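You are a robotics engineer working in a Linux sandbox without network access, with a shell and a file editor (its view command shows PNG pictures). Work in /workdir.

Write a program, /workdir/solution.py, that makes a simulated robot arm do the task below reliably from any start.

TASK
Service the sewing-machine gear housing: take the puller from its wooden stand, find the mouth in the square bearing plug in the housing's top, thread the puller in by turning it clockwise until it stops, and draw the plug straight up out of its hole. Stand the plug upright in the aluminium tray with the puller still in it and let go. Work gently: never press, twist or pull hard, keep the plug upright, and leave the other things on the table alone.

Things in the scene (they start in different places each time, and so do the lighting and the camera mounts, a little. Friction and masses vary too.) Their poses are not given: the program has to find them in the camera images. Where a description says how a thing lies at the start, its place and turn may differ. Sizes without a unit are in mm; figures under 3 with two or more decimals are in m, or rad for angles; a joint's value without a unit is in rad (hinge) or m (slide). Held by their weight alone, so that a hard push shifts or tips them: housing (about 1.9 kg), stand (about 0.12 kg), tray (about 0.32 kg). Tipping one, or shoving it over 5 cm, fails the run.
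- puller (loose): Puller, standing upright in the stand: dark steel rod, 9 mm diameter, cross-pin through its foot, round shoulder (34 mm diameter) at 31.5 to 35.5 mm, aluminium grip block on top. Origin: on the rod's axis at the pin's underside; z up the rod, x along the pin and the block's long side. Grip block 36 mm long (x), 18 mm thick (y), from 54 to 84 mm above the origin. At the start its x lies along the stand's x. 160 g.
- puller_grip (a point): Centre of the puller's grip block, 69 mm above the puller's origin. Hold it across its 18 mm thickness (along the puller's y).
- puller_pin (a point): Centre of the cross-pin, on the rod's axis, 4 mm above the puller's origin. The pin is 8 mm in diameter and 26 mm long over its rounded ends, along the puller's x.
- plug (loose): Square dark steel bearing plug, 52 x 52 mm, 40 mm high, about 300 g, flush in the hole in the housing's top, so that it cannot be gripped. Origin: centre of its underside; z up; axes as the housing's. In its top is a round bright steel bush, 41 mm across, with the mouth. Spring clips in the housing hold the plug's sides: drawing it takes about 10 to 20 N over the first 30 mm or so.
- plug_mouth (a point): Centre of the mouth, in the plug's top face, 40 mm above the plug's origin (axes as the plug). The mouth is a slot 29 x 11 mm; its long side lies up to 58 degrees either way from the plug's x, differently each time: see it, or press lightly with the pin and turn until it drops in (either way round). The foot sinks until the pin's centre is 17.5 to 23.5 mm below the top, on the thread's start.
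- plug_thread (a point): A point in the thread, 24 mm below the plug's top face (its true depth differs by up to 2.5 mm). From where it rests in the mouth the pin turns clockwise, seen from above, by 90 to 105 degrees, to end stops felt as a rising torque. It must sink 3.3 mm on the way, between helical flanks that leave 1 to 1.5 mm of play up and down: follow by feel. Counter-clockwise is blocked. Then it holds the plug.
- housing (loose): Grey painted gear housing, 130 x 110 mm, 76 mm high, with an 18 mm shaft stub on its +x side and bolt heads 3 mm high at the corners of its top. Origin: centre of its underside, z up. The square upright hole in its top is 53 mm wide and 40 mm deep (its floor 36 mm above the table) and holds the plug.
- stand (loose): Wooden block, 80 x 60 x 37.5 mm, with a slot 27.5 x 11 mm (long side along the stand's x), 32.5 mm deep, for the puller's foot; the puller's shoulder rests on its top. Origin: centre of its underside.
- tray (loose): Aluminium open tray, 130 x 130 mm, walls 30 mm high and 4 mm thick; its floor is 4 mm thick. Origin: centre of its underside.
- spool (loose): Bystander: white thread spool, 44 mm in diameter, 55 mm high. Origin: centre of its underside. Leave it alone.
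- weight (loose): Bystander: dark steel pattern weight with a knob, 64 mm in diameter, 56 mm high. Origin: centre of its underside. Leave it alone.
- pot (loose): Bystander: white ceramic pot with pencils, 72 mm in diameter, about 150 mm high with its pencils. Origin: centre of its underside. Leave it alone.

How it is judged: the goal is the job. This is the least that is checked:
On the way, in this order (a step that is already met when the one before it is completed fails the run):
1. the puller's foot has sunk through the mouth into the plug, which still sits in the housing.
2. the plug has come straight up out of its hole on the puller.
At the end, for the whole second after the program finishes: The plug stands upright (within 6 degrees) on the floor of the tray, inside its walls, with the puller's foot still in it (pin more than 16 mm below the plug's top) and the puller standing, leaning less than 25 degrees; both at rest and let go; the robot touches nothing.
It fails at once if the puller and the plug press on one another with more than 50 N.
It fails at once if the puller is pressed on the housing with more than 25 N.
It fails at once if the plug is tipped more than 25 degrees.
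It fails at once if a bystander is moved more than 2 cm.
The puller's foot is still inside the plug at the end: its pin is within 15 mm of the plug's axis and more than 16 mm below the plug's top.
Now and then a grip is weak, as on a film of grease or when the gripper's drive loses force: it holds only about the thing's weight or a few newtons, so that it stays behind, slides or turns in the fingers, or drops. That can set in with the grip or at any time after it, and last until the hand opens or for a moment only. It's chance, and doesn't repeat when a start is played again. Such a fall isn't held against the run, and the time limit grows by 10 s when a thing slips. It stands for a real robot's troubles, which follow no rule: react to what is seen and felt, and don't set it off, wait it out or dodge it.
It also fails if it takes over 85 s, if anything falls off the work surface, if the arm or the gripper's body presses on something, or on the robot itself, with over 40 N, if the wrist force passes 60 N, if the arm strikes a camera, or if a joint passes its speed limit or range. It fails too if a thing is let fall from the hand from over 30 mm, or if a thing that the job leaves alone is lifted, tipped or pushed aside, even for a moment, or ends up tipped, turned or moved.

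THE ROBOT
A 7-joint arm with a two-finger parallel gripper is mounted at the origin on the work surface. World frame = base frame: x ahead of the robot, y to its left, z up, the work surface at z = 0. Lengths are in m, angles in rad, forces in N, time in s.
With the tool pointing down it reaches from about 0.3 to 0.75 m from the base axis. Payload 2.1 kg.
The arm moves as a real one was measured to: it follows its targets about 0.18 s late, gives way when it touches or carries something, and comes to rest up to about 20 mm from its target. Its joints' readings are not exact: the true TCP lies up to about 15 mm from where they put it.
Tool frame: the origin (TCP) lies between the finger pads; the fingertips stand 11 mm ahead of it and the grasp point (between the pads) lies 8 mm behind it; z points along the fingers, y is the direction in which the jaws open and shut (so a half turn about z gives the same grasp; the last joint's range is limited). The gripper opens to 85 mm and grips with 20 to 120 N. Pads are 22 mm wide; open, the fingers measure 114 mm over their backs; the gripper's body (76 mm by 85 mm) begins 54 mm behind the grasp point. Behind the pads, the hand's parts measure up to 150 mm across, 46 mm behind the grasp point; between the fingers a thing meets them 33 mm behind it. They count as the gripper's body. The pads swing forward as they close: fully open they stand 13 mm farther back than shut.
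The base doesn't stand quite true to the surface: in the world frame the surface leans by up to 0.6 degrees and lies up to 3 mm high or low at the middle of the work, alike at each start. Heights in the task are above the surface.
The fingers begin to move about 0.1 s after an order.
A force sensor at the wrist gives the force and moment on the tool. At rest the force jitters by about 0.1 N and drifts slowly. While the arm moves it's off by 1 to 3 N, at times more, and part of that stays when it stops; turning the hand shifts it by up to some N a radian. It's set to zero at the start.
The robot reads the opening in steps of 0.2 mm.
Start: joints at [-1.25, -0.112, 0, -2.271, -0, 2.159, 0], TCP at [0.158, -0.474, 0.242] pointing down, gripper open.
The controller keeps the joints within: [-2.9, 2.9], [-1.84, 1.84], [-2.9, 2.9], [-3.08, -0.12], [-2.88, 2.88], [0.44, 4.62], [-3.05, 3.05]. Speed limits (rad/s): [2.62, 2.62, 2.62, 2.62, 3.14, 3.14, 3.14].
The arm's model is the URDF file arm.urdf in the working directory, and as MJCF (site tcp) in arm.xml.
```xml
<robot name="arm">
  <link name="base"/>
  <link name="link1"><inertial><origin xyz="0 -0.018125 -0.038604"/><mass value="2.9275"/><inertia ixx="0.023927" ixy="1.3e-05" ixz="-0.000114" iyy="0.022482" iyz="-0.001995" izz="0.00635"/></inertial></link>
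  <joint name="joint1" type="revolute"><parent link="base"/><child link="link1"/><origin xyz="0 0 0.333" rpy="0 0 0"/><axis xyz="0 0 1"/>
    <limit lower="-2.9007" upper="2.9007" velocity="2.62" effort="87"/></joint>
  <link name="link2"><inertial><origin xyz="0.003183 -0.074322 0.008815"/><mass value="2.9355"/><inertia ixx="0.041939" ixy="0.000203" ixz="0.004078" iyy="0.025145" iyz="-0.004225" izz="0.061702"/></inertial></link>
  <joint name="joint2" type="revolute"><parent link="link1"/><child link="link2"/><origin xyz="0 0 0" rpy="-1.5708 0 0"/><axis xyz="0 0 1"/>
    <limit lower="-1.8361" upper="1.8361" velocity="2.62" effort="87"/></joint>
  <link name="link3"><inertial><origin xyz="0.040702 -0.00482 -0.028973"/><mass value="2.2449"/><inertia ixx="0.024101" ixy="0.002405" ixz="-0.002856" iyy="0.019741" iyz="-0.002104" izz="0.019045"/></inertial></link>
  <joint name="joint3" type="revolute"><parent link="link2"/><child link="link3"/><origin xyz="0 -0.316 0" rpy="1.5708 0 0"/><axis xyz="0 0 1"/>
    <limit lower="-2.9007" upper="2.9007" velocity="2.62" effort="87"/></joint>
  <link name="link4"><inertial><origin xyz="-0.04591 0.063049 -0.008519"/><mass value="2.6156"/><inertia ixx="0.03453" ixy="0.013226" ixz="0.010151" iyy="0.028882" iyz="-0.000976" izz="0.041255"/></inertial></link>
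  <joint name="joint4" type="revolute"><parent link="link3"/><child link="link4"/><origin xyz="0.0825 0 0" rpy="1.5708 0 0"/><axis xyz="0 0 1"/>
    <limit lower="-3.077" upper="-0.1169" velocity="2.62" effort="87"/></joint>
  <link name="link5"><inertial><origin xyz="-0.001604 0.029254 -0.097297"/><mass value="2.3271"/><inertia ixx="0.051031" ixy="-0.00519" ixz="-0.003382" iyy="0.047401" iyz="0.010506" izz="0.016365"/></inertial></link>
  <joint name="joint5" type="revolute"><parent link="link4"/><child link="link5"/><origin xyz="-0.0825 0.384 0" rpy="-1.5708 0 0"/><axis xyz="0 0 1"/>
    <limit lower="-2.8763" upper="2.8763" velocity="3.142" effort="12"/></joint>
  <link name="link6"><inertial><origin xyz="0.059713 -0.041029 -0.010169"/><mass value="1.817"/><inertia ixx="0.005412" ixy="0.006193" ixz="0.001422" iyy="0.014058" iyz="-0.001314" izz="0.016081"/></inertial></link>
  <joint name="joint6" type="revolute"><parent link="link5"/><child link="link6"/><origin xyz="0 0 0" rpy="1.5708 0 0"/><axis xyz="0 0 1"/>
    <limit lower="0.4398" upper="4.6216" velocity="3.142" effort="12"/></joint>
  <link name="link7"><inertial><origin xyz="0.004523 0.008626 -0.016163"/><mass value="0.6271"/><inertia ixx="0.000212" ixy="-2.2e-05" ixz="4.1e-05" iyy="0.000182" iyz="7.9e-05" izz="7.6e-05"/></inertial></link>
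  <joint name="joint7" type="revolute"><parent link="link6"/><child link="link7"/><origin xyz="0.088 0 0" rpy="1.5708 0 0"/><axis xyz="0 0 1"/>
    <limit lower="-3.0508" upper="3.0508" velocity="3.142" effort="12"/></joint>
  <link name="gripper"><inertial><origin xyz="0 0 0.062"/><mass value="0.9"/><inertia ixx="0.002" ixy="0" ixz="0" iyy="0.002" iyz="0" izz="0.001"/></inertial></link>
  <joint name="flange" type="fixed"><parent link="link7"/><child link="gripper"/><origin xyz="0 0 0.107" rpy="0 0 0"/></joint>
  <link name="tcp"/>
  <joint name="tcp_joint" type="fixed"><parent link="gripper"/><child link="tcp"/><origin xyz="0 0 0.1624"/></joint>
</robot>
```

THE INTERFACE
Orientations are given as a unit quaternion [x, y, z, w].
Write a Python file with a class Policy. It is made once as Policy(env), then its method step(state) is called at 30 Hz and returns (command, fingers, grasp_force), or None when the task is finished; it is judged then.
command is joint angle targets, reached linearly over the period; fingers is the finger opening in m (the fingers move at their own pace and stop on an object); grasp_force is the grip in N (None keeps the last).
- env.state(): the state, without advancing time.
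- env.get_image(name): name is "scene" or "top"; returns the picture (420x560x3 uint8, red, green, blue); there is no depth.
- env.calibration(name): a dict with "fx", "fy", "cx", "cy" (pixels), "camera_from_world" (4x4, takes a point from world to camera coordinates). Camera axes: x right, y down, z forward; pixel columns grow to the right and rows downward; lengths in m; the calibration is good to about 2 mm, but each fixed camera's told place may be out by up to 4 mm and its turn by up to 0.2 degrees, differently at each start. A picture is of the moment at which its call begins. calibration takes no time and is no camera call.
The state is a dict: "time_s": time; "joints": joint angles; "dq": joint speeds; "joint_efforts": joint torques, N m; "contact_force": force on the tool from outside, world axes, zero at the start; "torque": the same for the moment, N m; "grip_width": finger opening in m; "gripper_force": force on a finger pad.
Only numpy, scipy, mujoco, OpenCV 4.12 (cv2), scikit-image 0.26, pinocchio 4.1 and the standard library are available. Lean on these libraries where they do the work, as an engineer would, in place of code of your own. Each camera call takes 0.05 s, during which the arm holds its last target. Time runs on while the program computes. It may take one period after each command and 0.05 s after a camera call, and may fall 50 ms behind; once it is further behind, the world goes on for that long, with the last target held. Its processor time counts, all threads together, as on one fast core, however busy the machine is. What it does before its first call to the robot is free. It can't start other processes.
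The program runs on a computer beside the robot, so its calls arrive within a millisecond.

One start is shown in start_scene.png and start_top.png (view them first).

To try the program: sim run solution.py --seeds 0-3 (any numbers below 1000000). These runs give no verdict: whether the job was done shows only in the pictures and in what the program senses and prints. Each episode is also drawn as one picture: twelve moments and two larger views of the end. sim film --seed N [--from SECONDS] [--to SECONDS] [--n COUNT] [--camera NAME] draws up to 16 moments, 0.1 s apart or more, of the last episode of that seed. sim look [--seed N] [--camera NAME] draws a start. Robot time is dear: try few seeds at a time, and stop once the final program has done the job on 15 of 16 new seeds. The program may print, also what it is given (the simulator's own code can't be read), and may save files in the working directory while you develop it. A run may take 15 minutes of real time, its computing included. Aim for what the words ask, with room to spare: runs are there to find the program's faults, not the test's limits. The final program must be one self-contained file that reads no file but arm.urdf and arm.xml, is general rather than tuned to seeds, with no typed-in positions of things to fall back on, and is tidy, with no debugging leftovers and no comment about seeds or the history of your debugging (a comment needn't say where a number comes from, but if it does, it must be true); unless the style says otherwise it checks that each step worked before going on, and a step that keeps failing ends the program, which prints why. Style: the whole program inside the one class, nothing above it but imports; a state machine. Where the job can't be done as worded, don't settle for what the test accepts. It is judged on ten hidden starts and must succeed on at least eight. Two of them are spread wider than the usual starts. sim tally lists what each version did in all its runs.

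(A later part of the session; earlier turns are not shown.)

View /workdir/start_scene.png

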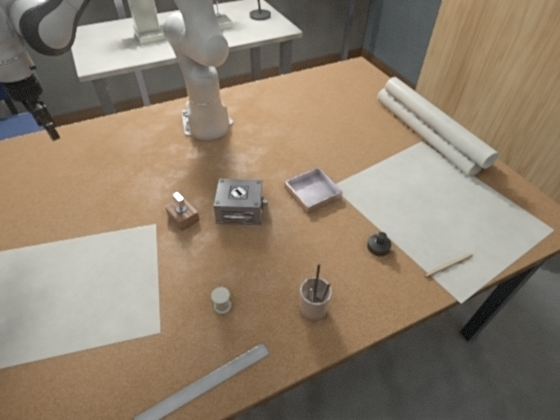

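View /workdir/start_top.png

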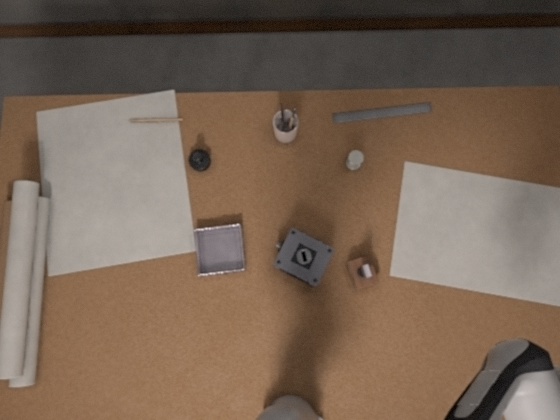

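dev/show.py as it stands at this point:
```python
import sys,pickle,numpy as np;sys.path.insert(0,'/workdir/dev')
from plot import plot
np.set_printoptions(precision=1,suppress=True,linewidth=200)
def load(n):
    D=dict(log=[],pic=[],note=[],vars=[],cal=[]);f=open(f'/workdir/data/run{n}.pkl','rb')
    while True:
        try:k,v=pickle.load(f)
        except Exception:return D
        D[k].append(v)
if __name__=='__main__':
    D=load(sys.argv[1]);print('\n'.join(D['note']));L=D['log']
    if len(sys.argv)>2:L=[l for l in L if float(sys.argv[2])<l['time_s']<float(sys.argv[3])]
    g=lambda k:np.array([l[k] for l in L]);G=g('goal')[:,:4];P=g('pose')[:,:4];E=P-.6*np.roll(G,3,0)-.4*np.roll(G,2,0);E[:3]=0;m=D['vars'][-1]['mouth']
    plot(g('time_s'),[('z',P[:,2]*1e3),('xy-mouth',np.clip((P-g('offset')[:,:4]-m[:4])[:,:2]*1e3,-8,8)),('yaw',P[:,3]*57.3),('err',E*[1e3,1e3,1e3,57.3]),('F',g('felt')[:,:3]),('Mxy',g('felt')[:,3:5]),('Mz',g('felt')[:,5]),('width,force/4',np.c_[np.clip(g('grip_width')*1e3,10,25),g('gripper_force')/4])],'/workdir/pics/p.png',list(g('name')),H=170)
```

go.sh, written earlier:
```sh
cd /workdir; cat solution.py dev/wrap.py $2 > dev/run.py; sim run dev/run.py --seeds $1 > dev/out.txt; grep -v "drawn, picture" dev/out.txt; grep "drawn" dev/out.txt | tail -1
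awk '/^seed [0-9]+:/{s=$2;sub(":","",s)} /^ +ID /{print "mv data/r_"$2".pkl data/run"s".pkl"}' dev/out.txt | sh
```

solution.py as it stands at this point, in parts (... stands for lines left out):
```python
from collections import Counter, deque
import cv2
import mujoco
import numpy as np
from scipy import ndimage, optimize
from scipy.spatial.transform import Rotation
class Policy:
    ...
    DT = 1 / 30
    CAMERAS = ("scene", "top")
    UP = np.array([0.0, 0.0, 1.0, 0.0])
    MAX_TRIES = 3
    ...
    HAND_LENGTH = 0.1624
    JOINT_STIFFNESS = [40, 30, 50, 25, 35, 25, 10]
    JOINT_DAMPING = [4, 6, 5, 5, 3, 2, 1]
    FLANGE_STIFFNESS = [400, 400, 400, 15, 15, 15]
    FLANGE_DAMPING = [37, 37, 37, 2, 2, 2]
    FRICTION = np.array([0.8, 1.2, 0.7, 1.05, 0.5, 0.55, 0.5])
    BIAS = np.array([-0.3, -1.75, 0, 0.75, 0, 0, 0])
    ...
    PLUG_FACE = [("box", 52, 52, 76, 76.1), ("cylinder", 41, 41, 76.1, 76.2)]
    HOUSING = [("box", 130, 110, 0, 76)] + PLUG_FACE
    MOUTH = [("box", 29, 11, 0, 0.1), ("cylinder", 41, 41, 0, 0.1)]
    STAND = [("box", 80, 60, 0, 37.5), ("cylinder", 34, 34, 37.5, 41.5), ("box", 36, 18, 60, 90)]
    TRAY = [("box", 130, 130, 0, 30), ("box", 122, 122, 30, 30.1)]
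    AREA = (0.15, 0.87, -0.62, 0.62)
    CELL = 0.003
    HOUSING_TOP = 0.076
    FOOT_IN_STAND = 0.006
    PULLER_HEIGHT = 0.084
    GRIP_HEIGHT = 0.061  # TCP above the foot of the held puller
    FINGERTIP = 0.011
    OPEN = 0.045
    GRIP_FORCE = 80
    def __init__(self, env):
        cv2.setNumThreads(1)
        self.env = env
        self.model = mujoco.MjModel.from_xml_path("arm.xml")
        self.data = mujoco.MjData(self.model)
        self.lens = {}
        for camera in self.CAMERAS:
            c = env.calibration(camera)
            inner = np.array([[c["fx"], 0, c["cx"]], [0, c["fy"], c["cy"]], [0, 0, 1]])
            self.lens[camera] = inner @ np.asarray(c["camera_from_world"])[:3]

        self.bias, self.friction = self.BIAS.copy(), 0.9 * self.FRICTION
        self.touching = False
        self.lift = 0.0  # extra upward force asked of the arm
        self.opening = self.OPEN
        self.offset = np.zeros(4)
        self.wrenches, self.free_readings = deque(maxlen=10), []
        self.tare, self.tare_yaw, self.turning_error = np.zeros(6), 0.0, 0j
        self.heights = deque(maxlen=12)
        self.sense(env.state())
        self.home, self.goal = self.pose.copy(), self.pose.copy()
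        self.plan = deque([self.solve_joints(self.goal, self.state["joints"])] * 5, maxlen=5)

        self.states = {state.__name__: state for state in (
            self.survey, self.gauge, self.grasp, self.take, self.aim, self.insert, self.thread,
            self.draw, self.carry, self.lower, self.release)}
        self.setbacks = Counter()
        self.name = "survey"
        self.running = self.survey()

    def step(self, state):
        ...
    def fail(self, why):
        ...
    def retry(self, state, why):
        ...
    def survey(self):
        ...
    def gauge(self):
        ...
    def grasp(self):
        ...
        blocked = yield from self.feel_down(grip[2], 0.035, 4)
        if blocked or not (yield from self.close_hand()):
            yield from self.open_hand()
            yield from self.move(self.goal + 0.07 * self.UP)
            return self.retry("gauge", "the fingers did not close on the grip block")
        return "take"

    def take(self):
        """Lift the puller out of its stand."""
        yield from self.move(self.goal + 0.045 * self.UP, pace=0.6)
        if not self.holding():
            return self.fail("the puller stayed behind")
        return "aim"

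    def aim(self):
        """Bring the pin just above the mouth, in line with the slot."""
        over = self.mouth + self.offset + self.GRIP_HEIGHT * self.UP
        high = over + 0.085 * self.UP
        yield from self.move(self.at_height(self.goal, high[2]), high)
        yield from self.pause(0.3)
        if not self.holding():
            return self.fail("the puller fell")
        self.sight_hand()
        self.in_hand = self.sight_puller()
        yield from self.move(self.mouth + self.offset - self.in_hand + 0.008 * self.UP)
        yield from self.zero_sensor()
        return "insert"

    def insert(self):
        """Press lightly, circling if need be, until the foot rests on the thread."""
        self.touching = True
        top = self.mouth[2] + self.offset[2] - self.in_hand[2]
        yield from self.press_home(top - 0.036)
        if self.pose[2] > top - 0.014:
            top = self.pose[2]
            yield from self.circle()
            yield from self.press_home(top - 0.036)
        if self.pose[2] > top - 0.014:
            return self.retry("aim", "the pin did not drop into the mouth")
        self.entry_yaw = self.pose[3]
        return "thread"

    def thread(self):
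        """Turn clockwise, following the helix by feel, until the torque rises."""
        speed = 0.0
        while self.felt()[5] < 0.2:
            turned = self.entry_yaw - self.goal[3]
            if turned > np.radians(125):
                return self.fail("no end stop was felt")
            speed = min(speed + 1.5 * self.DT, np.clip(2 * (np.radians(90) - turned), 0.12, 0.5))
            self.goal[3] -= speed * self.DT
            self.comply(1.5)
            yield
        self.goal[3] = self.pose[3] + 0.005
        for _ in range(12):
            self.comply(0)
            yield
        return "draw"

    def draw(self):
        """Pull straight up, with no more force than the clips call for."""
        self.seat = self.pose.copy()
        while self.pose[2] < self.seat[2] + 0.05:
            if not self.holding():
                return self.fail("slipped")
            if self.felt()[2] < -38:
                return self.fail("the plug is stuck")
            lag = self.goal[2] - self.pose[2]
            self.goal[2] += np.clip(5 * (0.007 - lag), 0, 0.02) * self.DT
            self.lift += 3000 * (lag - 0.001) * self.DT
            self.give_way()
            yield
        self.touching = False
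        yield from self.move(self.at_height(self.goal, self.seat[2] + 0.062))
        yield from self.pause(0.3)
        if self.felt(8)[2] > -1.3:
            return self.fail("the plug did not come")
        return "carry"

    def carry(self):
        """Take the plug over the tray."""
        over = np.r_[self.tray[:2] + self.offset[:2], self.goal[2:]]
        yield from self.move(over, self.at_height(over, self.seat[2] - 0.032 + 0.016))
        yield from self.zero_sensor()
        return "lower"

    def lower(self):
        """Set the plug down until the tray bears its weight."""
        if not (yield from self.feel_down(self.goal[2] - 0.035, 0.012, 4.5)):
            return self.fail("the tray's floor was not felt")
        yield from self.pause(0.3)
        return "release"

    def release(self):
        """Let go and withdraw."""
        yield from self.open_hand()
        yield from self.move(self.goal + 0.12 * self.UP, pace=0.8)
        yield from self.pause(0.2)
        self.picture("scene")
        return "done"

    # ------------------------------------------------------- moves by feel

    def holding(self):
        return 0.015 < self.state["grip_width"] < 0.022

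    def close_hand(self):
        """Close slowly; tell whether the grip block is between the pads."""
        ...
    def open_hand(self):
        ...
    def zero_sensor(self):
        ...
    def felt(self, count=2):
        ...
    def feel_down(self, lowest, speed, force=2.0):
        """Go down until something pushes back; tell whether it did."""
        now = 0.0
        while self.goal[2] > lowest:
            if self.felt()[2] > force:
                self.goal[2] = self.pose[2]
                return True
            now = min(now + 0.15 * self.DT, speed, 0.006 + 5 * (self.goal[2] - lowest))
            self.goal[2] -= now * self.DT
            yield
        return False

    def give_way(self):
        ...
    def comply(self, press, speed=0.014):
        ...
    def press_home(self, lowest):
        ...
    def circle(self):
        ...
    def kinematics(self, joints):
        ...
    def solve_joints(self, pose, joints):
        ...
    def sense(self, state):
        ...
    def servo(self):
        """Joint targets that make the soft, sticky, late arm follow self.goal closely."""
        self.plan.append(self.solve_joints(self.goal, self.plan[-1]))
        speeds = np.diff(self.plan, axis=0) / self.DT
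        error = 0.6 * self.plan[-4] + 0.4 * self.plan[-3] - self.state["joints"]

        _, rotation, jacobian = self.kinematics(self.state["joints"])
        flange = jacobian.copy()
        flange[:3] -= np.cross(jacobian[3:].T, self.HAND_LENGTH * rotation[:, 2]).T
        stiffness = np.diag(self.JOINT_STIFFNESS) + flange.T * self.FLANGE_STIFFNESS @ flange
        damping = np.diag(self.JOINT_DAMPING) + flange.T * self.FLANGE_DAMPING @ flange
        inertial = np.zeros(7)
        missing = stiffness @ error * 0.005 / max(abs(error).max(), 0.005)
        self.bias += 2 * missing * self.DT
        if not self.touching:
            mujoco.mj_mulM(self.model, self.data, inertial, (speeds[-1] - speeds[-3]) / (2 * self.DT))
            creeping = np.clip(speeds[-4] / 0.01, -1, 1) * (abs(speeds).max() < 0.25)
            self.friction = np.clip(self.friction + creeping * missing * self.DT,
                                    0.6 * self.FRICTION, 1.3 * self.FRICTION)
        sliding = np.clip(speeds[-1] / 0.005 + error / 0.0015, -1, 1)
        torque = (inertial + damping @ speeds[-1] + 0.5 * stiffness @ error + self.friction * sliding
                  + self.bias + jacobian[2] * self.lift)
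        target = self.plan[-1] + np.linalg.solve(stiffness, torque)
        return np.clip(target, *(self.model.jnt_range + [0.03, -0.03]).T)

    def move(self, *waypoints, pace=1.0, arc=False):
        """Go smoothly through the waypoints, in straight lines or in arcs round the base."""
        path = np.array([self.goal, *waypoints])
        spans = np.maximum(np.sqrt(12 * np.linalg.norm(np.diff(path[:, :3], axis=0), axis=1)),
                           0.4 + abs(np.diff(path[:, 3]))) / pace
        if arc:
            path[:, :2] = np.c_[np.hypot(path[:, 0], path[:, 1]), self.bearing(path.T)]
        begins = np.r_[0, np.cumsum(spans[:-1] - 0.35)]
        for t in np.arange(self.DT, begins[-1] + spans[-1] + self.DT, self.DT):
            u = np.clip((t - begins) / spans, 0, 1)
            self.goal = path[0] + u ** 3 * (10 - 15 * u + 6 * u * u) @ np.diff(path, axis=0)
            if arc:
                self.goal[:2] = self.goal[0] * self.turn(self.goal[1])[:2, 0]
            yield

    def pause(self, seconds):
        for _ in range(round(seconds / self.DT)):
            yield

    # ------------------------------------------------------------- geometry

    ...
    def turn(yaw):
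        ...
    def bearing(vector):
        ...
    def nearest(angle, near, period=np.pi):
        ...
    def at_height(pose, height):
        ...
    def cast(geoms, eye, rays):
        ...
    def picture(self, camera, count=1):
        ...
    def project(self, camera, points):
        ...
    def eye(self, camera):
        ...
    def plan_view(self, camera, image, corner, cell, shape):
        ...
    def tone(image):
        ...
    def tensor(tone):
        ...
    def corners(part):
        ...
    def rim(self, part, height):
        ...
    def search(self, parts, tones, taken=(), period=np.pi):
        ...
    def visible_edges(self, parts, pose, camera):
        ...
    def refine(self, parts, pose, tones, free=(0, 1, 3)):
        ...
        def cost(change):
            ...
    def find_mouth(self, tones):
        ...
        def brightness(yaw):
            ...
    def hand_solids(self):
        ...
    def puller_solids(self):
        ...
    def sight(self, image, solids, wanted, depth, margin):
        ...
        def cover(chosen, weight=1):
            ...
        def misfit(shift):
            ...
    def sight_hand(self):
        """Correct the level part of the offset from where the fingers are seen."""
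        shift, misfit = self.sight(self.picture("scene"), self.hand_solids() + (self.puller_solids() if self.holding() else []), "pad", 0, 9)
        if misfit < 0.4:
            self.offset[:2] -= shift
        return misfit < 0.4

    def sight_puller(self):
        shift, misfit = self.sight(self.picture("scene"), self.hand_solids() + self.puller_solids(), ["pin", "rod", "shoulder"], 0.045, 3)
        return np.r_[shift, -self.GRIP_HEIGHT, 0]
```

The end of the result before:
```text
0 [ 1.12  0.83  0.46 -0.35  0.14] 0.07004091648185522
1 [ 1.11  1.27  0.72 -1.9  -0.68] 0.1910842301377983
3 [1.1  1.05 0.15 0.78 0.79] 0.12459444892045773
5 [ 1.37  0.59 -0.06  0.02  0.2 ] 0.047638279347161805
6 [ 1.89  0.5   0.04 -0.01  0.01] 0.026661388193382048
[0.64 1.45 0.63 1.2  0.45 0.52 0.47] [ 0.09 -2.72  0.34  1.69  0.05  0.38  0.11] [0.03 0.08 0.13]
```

```bash
cd /workdir; cat > dev/ed.py <<'E'
import re
class Ed:
    def __init__(s): s.t=open('/workdir/solution.py').read()
    def rep(s,a,b):
        assert s.t.count(a)==1,(s.t.count(a),a); s.t=s.t.replace(a,b)
    def fn(s,name,new):
        m=re.search(r'^    def %s\(.*?(?=^    (def |@|# ---)|\Z)'%name,s.t,re.S|re.M); assert m,name
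        s.t=s.t[:m.start()]+(new.strip('\n')+'\n\n' if new else '')+s.t[m.end():]
    def save(s): open('/workdir/solution.py','w').write(s.t.rstrip()+'\n')
E
cat > dev/m1.py <<'E'
from ed import *
e=Ed()
e.rep("error = 0.6 * self.plan[-4] + 0.4 * self.plan[-3] - self.state","speed, acceleration = (speeds[-1] + speeds[-2]) / 2, (speeds[-1] - speeds[-2]) / self.DT\n        error = 0.6 * self.plan[-5] + 0.4 * self.plan[-4] - self.state")
e.rep("inertial, (speeds[-1] - speeds[-3]) / (2 * self.DT))","inertial, 1.1 * acceleration)")
e.rep("np.clip(speeds[-1] / 0.005 +","np.clip(speed / 0.005 +")
e.rep("damping @ speeds[-1]","damping @ speed")
e.rep("target = self.plan[-1] +","target = self.plan[-2] +")
e.rep("""np.sqrt(12 * np.linalg.norm(np.diff(path[:, :3], axis=0), axis=1)),""","""np.sqrt(0.3 + 12 * np.linalg.norm(np.diff(path[:, :3], axis=0), axis=1)),""")
e.rep("""        self.home, self.goal = self.pose.copy(), self.pose.copy()
        self.plan = deque([self.solve_joints(self.goal, self.state["joints"])] * 5, maxlen=5)
""","""        self.home = self.pose.copy()
        self.plan = deque([self.state["joints"]], maxlen=5)
        self.halt()
""")
e.rep("    def pause(self, seconds):",'''    def halt(self):
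        """Stay where the hand is now."""
        self.goal = self.pose.copy()
        self.plan.extend([self.solve_joints(self.goal, self.plan[-1])] * self.plan.maxlen)

    def pause(self, seconds):''')
e.rep("""                self.goal[2] = self.pose[2]
                return True""","""                self.halt()
                return True""")
e.rep("self.draw, self.carry,","self.draw, self.regrip, self.carry,")
e.fn('take','''
    def take(self):
        """Lift the puller out of its stand."""
        yield from self.move(self.goal + 0.045 * self.UP, pace=0.8)
        if not self.holding():
            yield from self.open_hand()
            return self.retry("grasp", "the puller stayed behind")
        return "aim"
''')
e.fn('aim','''
    def aim(self):
        """Bring the pin just above the mouth, in line with the slot."""
        over = self.mouth + self.offset + self.GRIP_HEIGHT * self.UP
        high = over + 0.085 * self.UP
        yield from self.move(self.at_height(self.goal, high[2]), high)
        yield from self.pause(0.3)
        if not self.holding():
            return self.fail("the puller fell")
        self.in_hand = self.sight_puller()
        yield from self.move(self.mouth + self.offset - self.in_hand + 0.035 * self.UP)
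        yield from self.pause(0.2)
        self.sight_puller()
        yield from self.move(self.mouth + self.offset - self.in_hand + 0.01 * self.UP)
        yield from self.zero_sensor()
        self.sight_puller()
        return "insert"
''')
e.rep("""        self.entry_yaw = self.pose[3]
""","""        self.entry_yaw = self.pose[3]
        self.drawn = 0.0
        self.sight_puller()
""")
e.rep("        self.goal[3] = self.pose[3] + 0.005\n","        self.halt()\n")
e.rep("""            self.comply(0)
""","""            self.goal[3] += 0.3 * (self.felt()[5] - 0.05) * self.DT
            self.comply(0)
""")
e.fn('draw','''
    def draw(self):
        """Pull straight up, with no more force than the clips call for."""
        start = loaded = self.pose[2]
        while self.pose[2] < loaded + 0.012:
            pull = -self.felt(3)[2]
            if pull > 38:
                return self.fail("the plug is stuck")
            if pull > 7:
                loaded = self.pose[2]
            lag = self.goal[2] - self.pose[2]
            self.goal[2] += np.clip(5 * (0.008 - lag), 0, 0.02) * self.DT
            self.lift += 0.25 * (0.7 * pull - self.lift)
            self.give_way()
            yield
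        self.lift = 2.0
        self.drawn += loaded - start
        if self.drawn < 0.022:
            return self.retry("regrip", "the pull gave way too soon")
        yield from self.move(self.at_height(self.goal, loaded + 0.035))
        yield from self.pause(0.35)
        if not self.holding() or self.felt(8)[2] > -1.3:
            return self.retry("regrip", "the plug did not come")
        self.touching = False
        self.floor = loaded - 0.066
        return "carry"

    def regrip(self):
        """Take a fresh grip on the puller that stands in the plug, finding its shoulder with the fingertips."""
        self.lift = 0.0
        if not self.holding():
            self.opening = 0.075
            yield from self.pause(0.6)
            yield from self.feel_down(self.mouth[2] + self.offset[2] + self.GRIP_HEIGHT - 0.028 + min(self.drawn, 0.035), 0.03, 6)
        for self.opening in np.linspace(self.state["grip_width"], 0.022, 20):
            yield
        yield from self.pause(0.2)
        if not (yield from self.feel_down(self.goal[2] - 0.06, 0.018, 5)):
            return self.fail("the puller's shoulder was not felt")
        yield from self.move(self.goal + 0.0145 * self.UP)
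        if not (yield from self.close_hand()):
            return self.fail("the puller is not between the fingers")
        return "thread"
''')
e.fn('carry','''
    def carry(self):
        """Take the plug over the tray."""
        over = np.r_[self.tray[:2] + self.offset[:2], self.goal[2:]]
        yield from self.move(over, self.at_height(over, self.floor + 0.04))
        yield from self.zero_sensor()
        self.picture("scene")
        return "lower"
''')
e.rep("self.feel_down(self.goal[2] - 0.035, 0.012, 4.5)","self.feel_down(self.floor - 0.025, 0.015, 4.5)")
e.rep("self.hand_solids() + (self.puller_solids() if self.holding() else [])","self.hand_solids()")
e.save()
E
python3 dev/m1.py; cat > dev/summ.py <<'E'
from show import *
for n in sys.argv[1:]:
    D=load(n);L=D['log'];V=D['vars'][-1];print('=== seed',n);print('\n'.join(x for x in D['note'] if 'sight' in x))
    segs=[]
    for l in L:
        if not segs or segs[-1][0]['name']!=l['name']:segs.append([])
        segs[-1].append(l)
    for s in segs[1:]:
        F=np.array([l['felt'] for l in s]);print('  %-8s t%.1f Fz[%.1f %.1f] Fxy %.1f Mz %.2f  end'%(s[0]['name'],s[0]['time_s'],F[:,2].min(),F[:,2].max(),np.hypot(F[:,0],F[:,1]).max(),F[:,5].max()),s[-1]['pose'][:4]*[1e3,1e3,1e3,57.3],'d',(s[-1]['pose']-s[0]['pose'])[:4]*[1e3,1e3,1e3,57.3],'gf %.0f w %.1f'%(min(l['gripper_force'] for l in s),s[-1]['grip_width']*1e3))
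E
bash dev/go.sh 0-3; python3 dev/summ.py 0 1 2 3;  python3 dev/show.py 0 >/dev/null
```

View /workdir/pics/p.png

```text
seed 0: ran (78.9 s, 1.85 s of it while the program computed)
  peaks (forces smoothed over 0.04 s; joint_speed as a share of its limit): {'wrist_N': 16.41, 'joint_speed': 0.4}
  printed:
    ID 3cccbf
    27.9 s, 'insert': the pin did not drop into the mouth; going to 'aim'.
    37.5 s, 'insert': the pin did not drop into the mouth; going to 'aim'.
    50.2 s, 'insert': the pin did not drop into the mouth; going to 'aim'.
    END done 77.5
seed 1: ran (43.64 s, 1.84 s of it while the program computed)
  peaks (forces smoothed over 0.04 s; joint_speed as a share of its limit): {'wrist_N': 16.5, 'joint_speed': 0.26}
  printed:
    ID 390b8f
    END done 42.3
seed 2: ran (43.34 s, 1.84 s of it while the program computed)
  peaks (forces smoothed over 0.04 s; joint_speed as a share of its limit): {'wrist_N': 16.27, 'joint_speed': 0.4}
  printed:
    ID 3f1bdd
    END done 42.0
seed 3: ran (42.38 s, 1.84 s of it while the program computed)
  peaks (forces smoothed over 0.04 s; joint_speed as a share of its limit): {'wrist_N': 15.18, 'joint_speed': 0.58}
  printed:
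    ID 624d8c
    END done 41.0
4 run
seed 3 drawn, picture: /workdir/pics/film_25_3.png
=== seed 0
6.6 gauge sight pad [-9.  -0.3] 0.04 off [0. 0. 0.]
10.2 gauge sight pad [-8.2  8.9] 0.03 off [ 9.   0.3 10.2]
18.1 aim sight ['pin', 'rod', 'shoulder'] [-45.   -6.6] 0.33 off [17.2 -8.6 10.2]
19.4 aim sight ['pin', 'rod', 'shoulder'] [-1.3 -2.4] 0.11 off [17.2 -8.6 10.2]
20.7 aim sight ['pin', 'rod', 'shoulder'] [-1.4 -3.2] 0.06 off [17.2 -8.6 10.2]
29.9 aim sight ['pin', 'rod', 'shoulder'] [-31.8   0.2] 0.24 off [17.2 -8.6 10.2]
31.2 aim sight ['pin', 'rod', 'shoulder'] [-1.5 -0.6] 0.08 off [17.2 -8.6 10.2]
32.5 aim sight ['pin', 'rod', 'shoulder'] [-1.8 -0.8] 0.07 off [17.2 -8.6 10.2]
39.5 aim sight ['pin', 'rod', 'shoulder'] [-36.9 -10.7] 0.30 off [17.2 -8.6 10.2]
40.8 aim sight ['pin', 'rod', 'shoulder'] [-6.6 -0.3] 0.04 off [17.2 -8.6 10.2]
42.1 aim sight ['pin', 'rod', 'shoulder'] [-6.3 -1.1] 0.05 off [17.2 -8.6 10.2]
52.2 aim sight ['pin', 'rod', 'shoulder'] [-1.7 -0.4] 0.13 off [17.2 -8.6 10.2]
53.4 aim sight ['pin', 'rod', 'shoulder'] [-4.3 -0.7] 0.07 off [17.2 -8.6 10.2]
54.7 aim sight ['pin', 'rod', 'shoulder'] [-8.1 -1.1] 0.06 off [17.2 -8.6 10.2]
59.0 insert sight ['pin', 'rod', 'shoulder'] [-33.5 -11.1] 0.24 off [17.2 -8.6 10.2]
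  gauge    t2.1 Fz[-2.4 3.3] Fxy 4.8 Mz 0.04  end [547.6 401.5 115.4  16.4] d [ 390.   875.7 -125.8   88. ] gf 0 w 44.9
  grasp    t11.1 Fz[-1.1 1.4] Fxy 1.8 Mz 0.02  end [547.3 402.4  77.2  16.5] d [ -0.4   1.  -38.1   0.1] gf 0 w 17.4
  take     t13.3 Fz[-2.7 0.2] Fxy 1.6 Mz 0.01  end [547.2 401.3 121.1  16.4] d [-0.1 -1.  43.9 -0.1] gf 49 w 17.4
  aim      t14.4 Fz[-3.2 0.6] Fxy 2.7 Mz 0.02  end [577.2 -58.3 157.   32.1] d [  30.1 -459.7   35.8   15.6] gf 49 w 17.4
  insert   t20.7 Fz[-0.2 6.2] Fxy 4.1 Mz 0.03  end [574.8 -62.  144.   32.3] d [ -2.4  -3.7 -12.9   0.2] gf 49 w 17.4
  aim      t27.9 Fz[-1.6 4.6] Fxy 2.2 Mz 0.02  end [564.5 -65.2 159.1  32.1] d [-10.4  -3.3  15.   -0.2] gf 49 w 17.4
  insert   t32.5 Fz[-0.2 5.9] Fxy 3.6 Mz 0.02  end [569.1 -65.3 140.6  30.4] d [  4.6  -0.2 -18.1  -1.7] gf 49 w 17.4
  aim      t37.5 Fz[-2.0 3.9] Fxy 1.8 Mz 0.02  end [569.6 -53.7 159.1  32.1] d [ 0.6 11.6 18.5  1.7] gf 49 w 17.4
  insert   t42.1 Fz[-0.5 6.4] Fxy 4.5 Mz 0.03  end [570.8 -54.8 138.1  28.4] d [  1.3  -1.1 -20.6  -3.7] gf 49 w 17.2
  aim      t50.2 Fz[-1.6 3.5] Fxy 3.1 Mz 0.02  end [534.2 -64.6 159.   32.1] d [-36.6  -9.9  20.9   3.7] gf 78 w 17.2
  insert   t54.7 Fz[-0.6 5.4] Fxy 2.6 Mz 0.02  end [533.7 -62.3 113.3  34.2] d [ -0.3   2.3 -45.3   2.1] gf 78 w 17.2
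  thread   t59.0 Fz[-0.7 5.9] Fxy 2.7 Mz 0.24  end [532.3 -62.5 111.2 -67.3] d [  -1.3   -0.3   -2.  -101.4] gf 78 w 17.2
  draw     t65.3 Fz[-14.8 3.1] Fxy 2.0 Mz 0.12  end [533.5 -62.9 176.4 -67.2] d [ 1.1 -0.4 65.2  0. ] gf 78 w 17.2
  carry    t68.9 Fz[-5.3 -1.0] Fxy 3.5 Mz 0.00  end [ 562.2 -328.8  117.9  -67.2] d [  28.8 -265.9  -58.3    0. ] gf 80 w 17.2
  lower    t71.9 Fz[-0.7 7.3] Fxy 2.5 Mz 0.04  end [ 563.2 -327.9   82.7  -67.1] d [  1.    0.8 -35.2   0.1] gf 80 w 17.2
  release  t75.1 Fz[0.8 6.6] Fxy 2.4 Mz 0.02  end [ 563.1 -327.7  202.3  -67.1] d [ -0.1   0.2 119.6   0. ] gf 0 w 44.9
  done     t77.5 Fz[4.9 4.9] Fxy 0.3 Mz 0.01  end [ 563.1 -327.8  202.2  -67.1] d [0. 0. 0. 0.] gf 0 w 44.9
=== seed 1
5.1 gauge sight pad [7.2 7.5] 0.07 off [0. 0. 0.]
8.5 gauge sight pad [-13.   -1.7] 0.06 off [-7.2 -7.5 12.3]
16.5 aim sight ['pin', 'rod', 'shoulder'] [-4.  -1.3] 0.06 off [ 5.9 -5.8 12.3]
17.7 aim sight ['pin', 'rod', 'shoulder'] [-3.7 -2. ] 0.06 off [ 5.9 -5.8 12.3]
19.0 aim sight ['pin', 'rod', 'shoulder'] [-2.7 -3.1] 0.08 off [ 5.9 -5.8 12.3]
23.0 insert sight ['pin', 'rod', 'shoulder'] [  3.4 -12. ] 0.13 off [ 5.9 -5.8 12.3]
  gauge    t2.1 Fz[-3.3 4.6] Fxy 2.8 Mz 0.03  end [ 439.1 -389.9  117.5  -11.5] d [ 281.5   84.3 -123.7   60.1] gf 0 w 44.9
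  grasp    t9.3 Fz[-0.9 1.3] Fxy 1.7 Mz 0.02  end [ 438.8 -390.6   79.4  -11.6] d [ -0.5  -0.8 -37.9  -0.1] gf 0 w 17.0
  take     t11.6 Fz[-3.3 0.1] Fxy 2.1 Mz 0.02  end [ 438.1 -389.8  123.5  -11.6] d [-0.8  0.8 44.2  0. ] gf 78 w 17.0
  aim      t12.7 Fz[-3.9 0.5] Fxy 3.7 Mz 0.02  end [646.5  82.9 158.9  68.4] d [208.4 472.7  35.3  80.1] gf 78 w 17.0
  insert   t19.0 Fz[-0.7 6.0] Fxy 2.7 Mz 0.02  end [644.3  82.8 121.4  70.4] d [ -2.2  -0.2 -37.6   1.9] gf 78 w 17.0
  thread   t23.0 Fz[-0.8 4.8] Fxy 2.1 Mz 0.27  end [644.7  82.7 119.2 -34.6] d [   0.4   -0.    -2.2 -104.9] gf 78 w 17.0
  draw     t29.8 Fz[-15.2 -0.6] Fxy 2.5 Mz 0.12  end [646.   83.  187.6 -34.5] d [ 1.4  0.2 68.4  0. ] gf 78 w 17.0
  carry    t33.4 Fz[-4.6 -2.0] Fxy 2.4 Mz 0.00  end [609.  275.7 129.5 -34.6] d [-37.  192.7 -58.1  -0.1] gf 80 w 17.0
  lower    t36.1 Fz[-0.9 10.3] Fxy 2.3 Mz 0.03  end [610.9 275.3  88.4 -34.6] d [  1.9  -0.5 -41.2  -0.1] gf 80 w 17.0
  release  t39.8 Fz[2.2 7.4] Fxy 2.0 Mz 0.01  end [610.3 275.  206.6 -34.6] d [ -0.6  -0.3 118.2  -0. ] gf 0 w 44.9
  done     t42.3 Fz[5.0 5.0] Fxy 0.3 Mz 0.00  end [610.3 275.  206.6 -34.6] d [0. 0. 0. 0.] gf 0 w 44.9
=== seed 2
6.5 gauge sight pad [-1.7 -2.6] 0.05 off [0. 0. 0.]
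10.2 gauge sight pad [-9.4  8.6] 0.05 off [1.7 2.6 9.9]
17.7 aim sight ['pin', 'rod', 'shoulder'] [0.4 0.8] 0.07 off [11.1 -6.   9.9]
19.0 aim sight ['pin', 'rod', 'shoulder'] [-1.   0.5] 0.05 off [11.1 -6.   9.9]
20.2 aim sight ['pin', 'rod', 'shoulder'] [-1.5  0.2] 0.07 off [11.1 -6.   9.9]
23.4 insert sight ['pin', 'rod', 'shoulder'] [-44.   -5.3] 0.27 off [11.1 -6.   9.9]
  gauge    t2.1 Fz[-2.2 4.2] Fxy 5.2 Mz 0.02  end [540.2 372.2 115.1  -2.5] d [ 382.6  846.3 -126.    69.2] gf 0 w 44.9
  grasp    t11.0 Fz[-1.2 1.9] Fxy 1.7 Mz 0.02  end [539.6 373.3  77.   -2.3] d [ -0.8   1.5 -38.    0.1] gf 0 w 17.0
  take     t13.2 Fz[-3.4 1.4] Fxy 1.4 Mz 0.02  end [539.2 372.2 121.1  -2.4] d [-0.4 -1.1 44.1 -0. ] gf 78 w 17.0
  aim      t14.4 Fz[-3.7 1.5] Fxy 2.9 Mz 0.02  end [534.7  14.6 157.    6.3] d [  -4.4 -357.6   35.9    8.7] gf 78 w 17.0
  insert   t20.2 Fz[-0.5 4.1] Fxy 1.1 Mz 0.02  end [534.9  14.7 119.1   6.3] d [  0.2   0.1 -38.    0. ] gf 78 w 17.0
  thread   t23.4 Fz[-0.3 4.6] Fxy 2.4 Mz 0.23  end [533.6  14.4 116.8 -95.4] d [  -1.3   -0.2   -2.2 -101.7] gf 78 w 17.0
  draw     t29.8 Fz[-15.1 0.5] Fxy 2.4 Mz 0.13  end [534.2  14.5 181.8 -95.3] d [ 0.6  0.1 65.1  0.1] gf 78 w 17.0
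  carry    t33.3 Fz[-4.8 -1.2] Fxy 2.6 Mz 0.02  end [ 613.5 -265.4  123.   -95.3] d [  79.6 -279.9  -58.6    0. ] gf 80 w 17.0
  lower    t36.4 Fz[-0.3 4.5] Fxy 1.4 Mz 0.03  end [ 614.2 -265.1   89.3  -95.2] d [  0.7   0.2 -33.7   0. ] gf 80 w 17.0
  release  t39.5 Fz[-0.1 6.9] Fxy 1.6 Mz 0.01  end [ 613.9 -264.9  208.4  -95.2] d [ -0.3   0.1 119.    0. ] gf 0 w 44.9
  done     t42.0 Fz[5.2 5.2] Fxy 0.2 Mz 0.00  end [ 613.9 -264.9  208.4  -95.2] d [0. 0. 0. 0.] gf 0 w 44.9
=== seed 3
6.3 gauge sight pad [-1.4 -3.6] 0.05 off [0. 0. 0.]
10.0 gauge sight pad [-9.1  6.8] 0.05 off [1.4 3.6 9.7]
17.1 aim sight ['pin', 'rod', 'shoulder'] [ 1.9 -0.7] 0.06 off [10.4 -3.2  9.7]
18.3 aim sight ['pin', 'rod', 'shoulder'] [ 4.7 -2.6] 0.09 off [10.4 -3.2  9.7]
19.5 aim sight ['pin', 'rod', 'shoulder'] [ 1.2 -1.2] 0.07 off [10.4 -3.2  9.7]
22.7 insert sight ['pin', 'rod', 'shoulder'] [ 3.5 -4.7] 0.10 off [10.4 -3.2  9.7]
  gauge    t2.1 Fz[-2.5 5.1] Fxy 4.8 Mz 0.02  end [563.  228.8 115.2   1.5] d [ 405.5  702.9 -126.    73.2] gf 0 w 44.9
  grasp    t10.7 Fz[-1.4 1.5] Fxy 2.0 Mz 0.01  end [562.7 229.9  76.7   1.7] d [ -0.5   1.4 -38.1   0.2] gf 0 w 17.0
  take     t13.0 Fz[-3.6 0.9] Fxy 1.5 Mz 0.01  end [562.6 228.1 120.9   1.6] d [-0.1 -1.8 44.2 -0.2] gf 78 w 17.0
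  aim      t14.1 Fz[-5.0 0.7] Fxy 3.3 Mz 0.03  end [498.7  22.7 156.8  75.7] d [ -63.9 -205.4   35.8   74.1] gf 78 w 17.0
  insert   t19.5 Fz[-0.8 4.0] Fxy 1.2 Mz 0.02  end [498.7  23.  120.   75.7] d [  0.    0.3 -36.8   0. ] gf 78 w 17.0
  thread   t22.7 Fz[-1.4 5.0] Fxy 3.5 Mz 0.23  end [499.9  22.7 116.8 -25.8] d [   1.1   -0.4   -3.2 -101.5] gf 78 w 17.0
  draw     t29.0 Fz[-13.9 0.1] Fxy 2.6 Mz 0.11  end [500.9  22.3 179.3 -25.8] d [ 1.  -0.4 62.5 -0. ] gf 78 w 17.0
  carry    t32.4 Fz[-5.5 -0.5] Fxy 2.2 Mz 0.01  end [ 501.9 -252.4  121.1  -25.7] d [   1.1 -274.8  -57.8    0.1] gf 79 w 17.0
  lower    t35.4 Fz[-0.4 11.4] Fxy 2.6 Mz 0.02  end [ 504.  -253.    88.3  -25.7] d [  2.2  -0.5 -32.8   0. ] gf 79 w 17.0
  release  t38.6 Fz[3.4 6.0] Fxy 1.7 Mz 0.01  end [ 503.7 -252.7  206.7  -25.7] d [ -0.4   0.2 118.6  -0. ] gf 0 w 44.9
  done     t41.0 Fz[5.5 5.5] Fxy 0.2 Mz 0.01  end [ 503.7 -252.7  206.8  -25.7] d [0. 0. 0. 0.] gf 0 w 44.9
```

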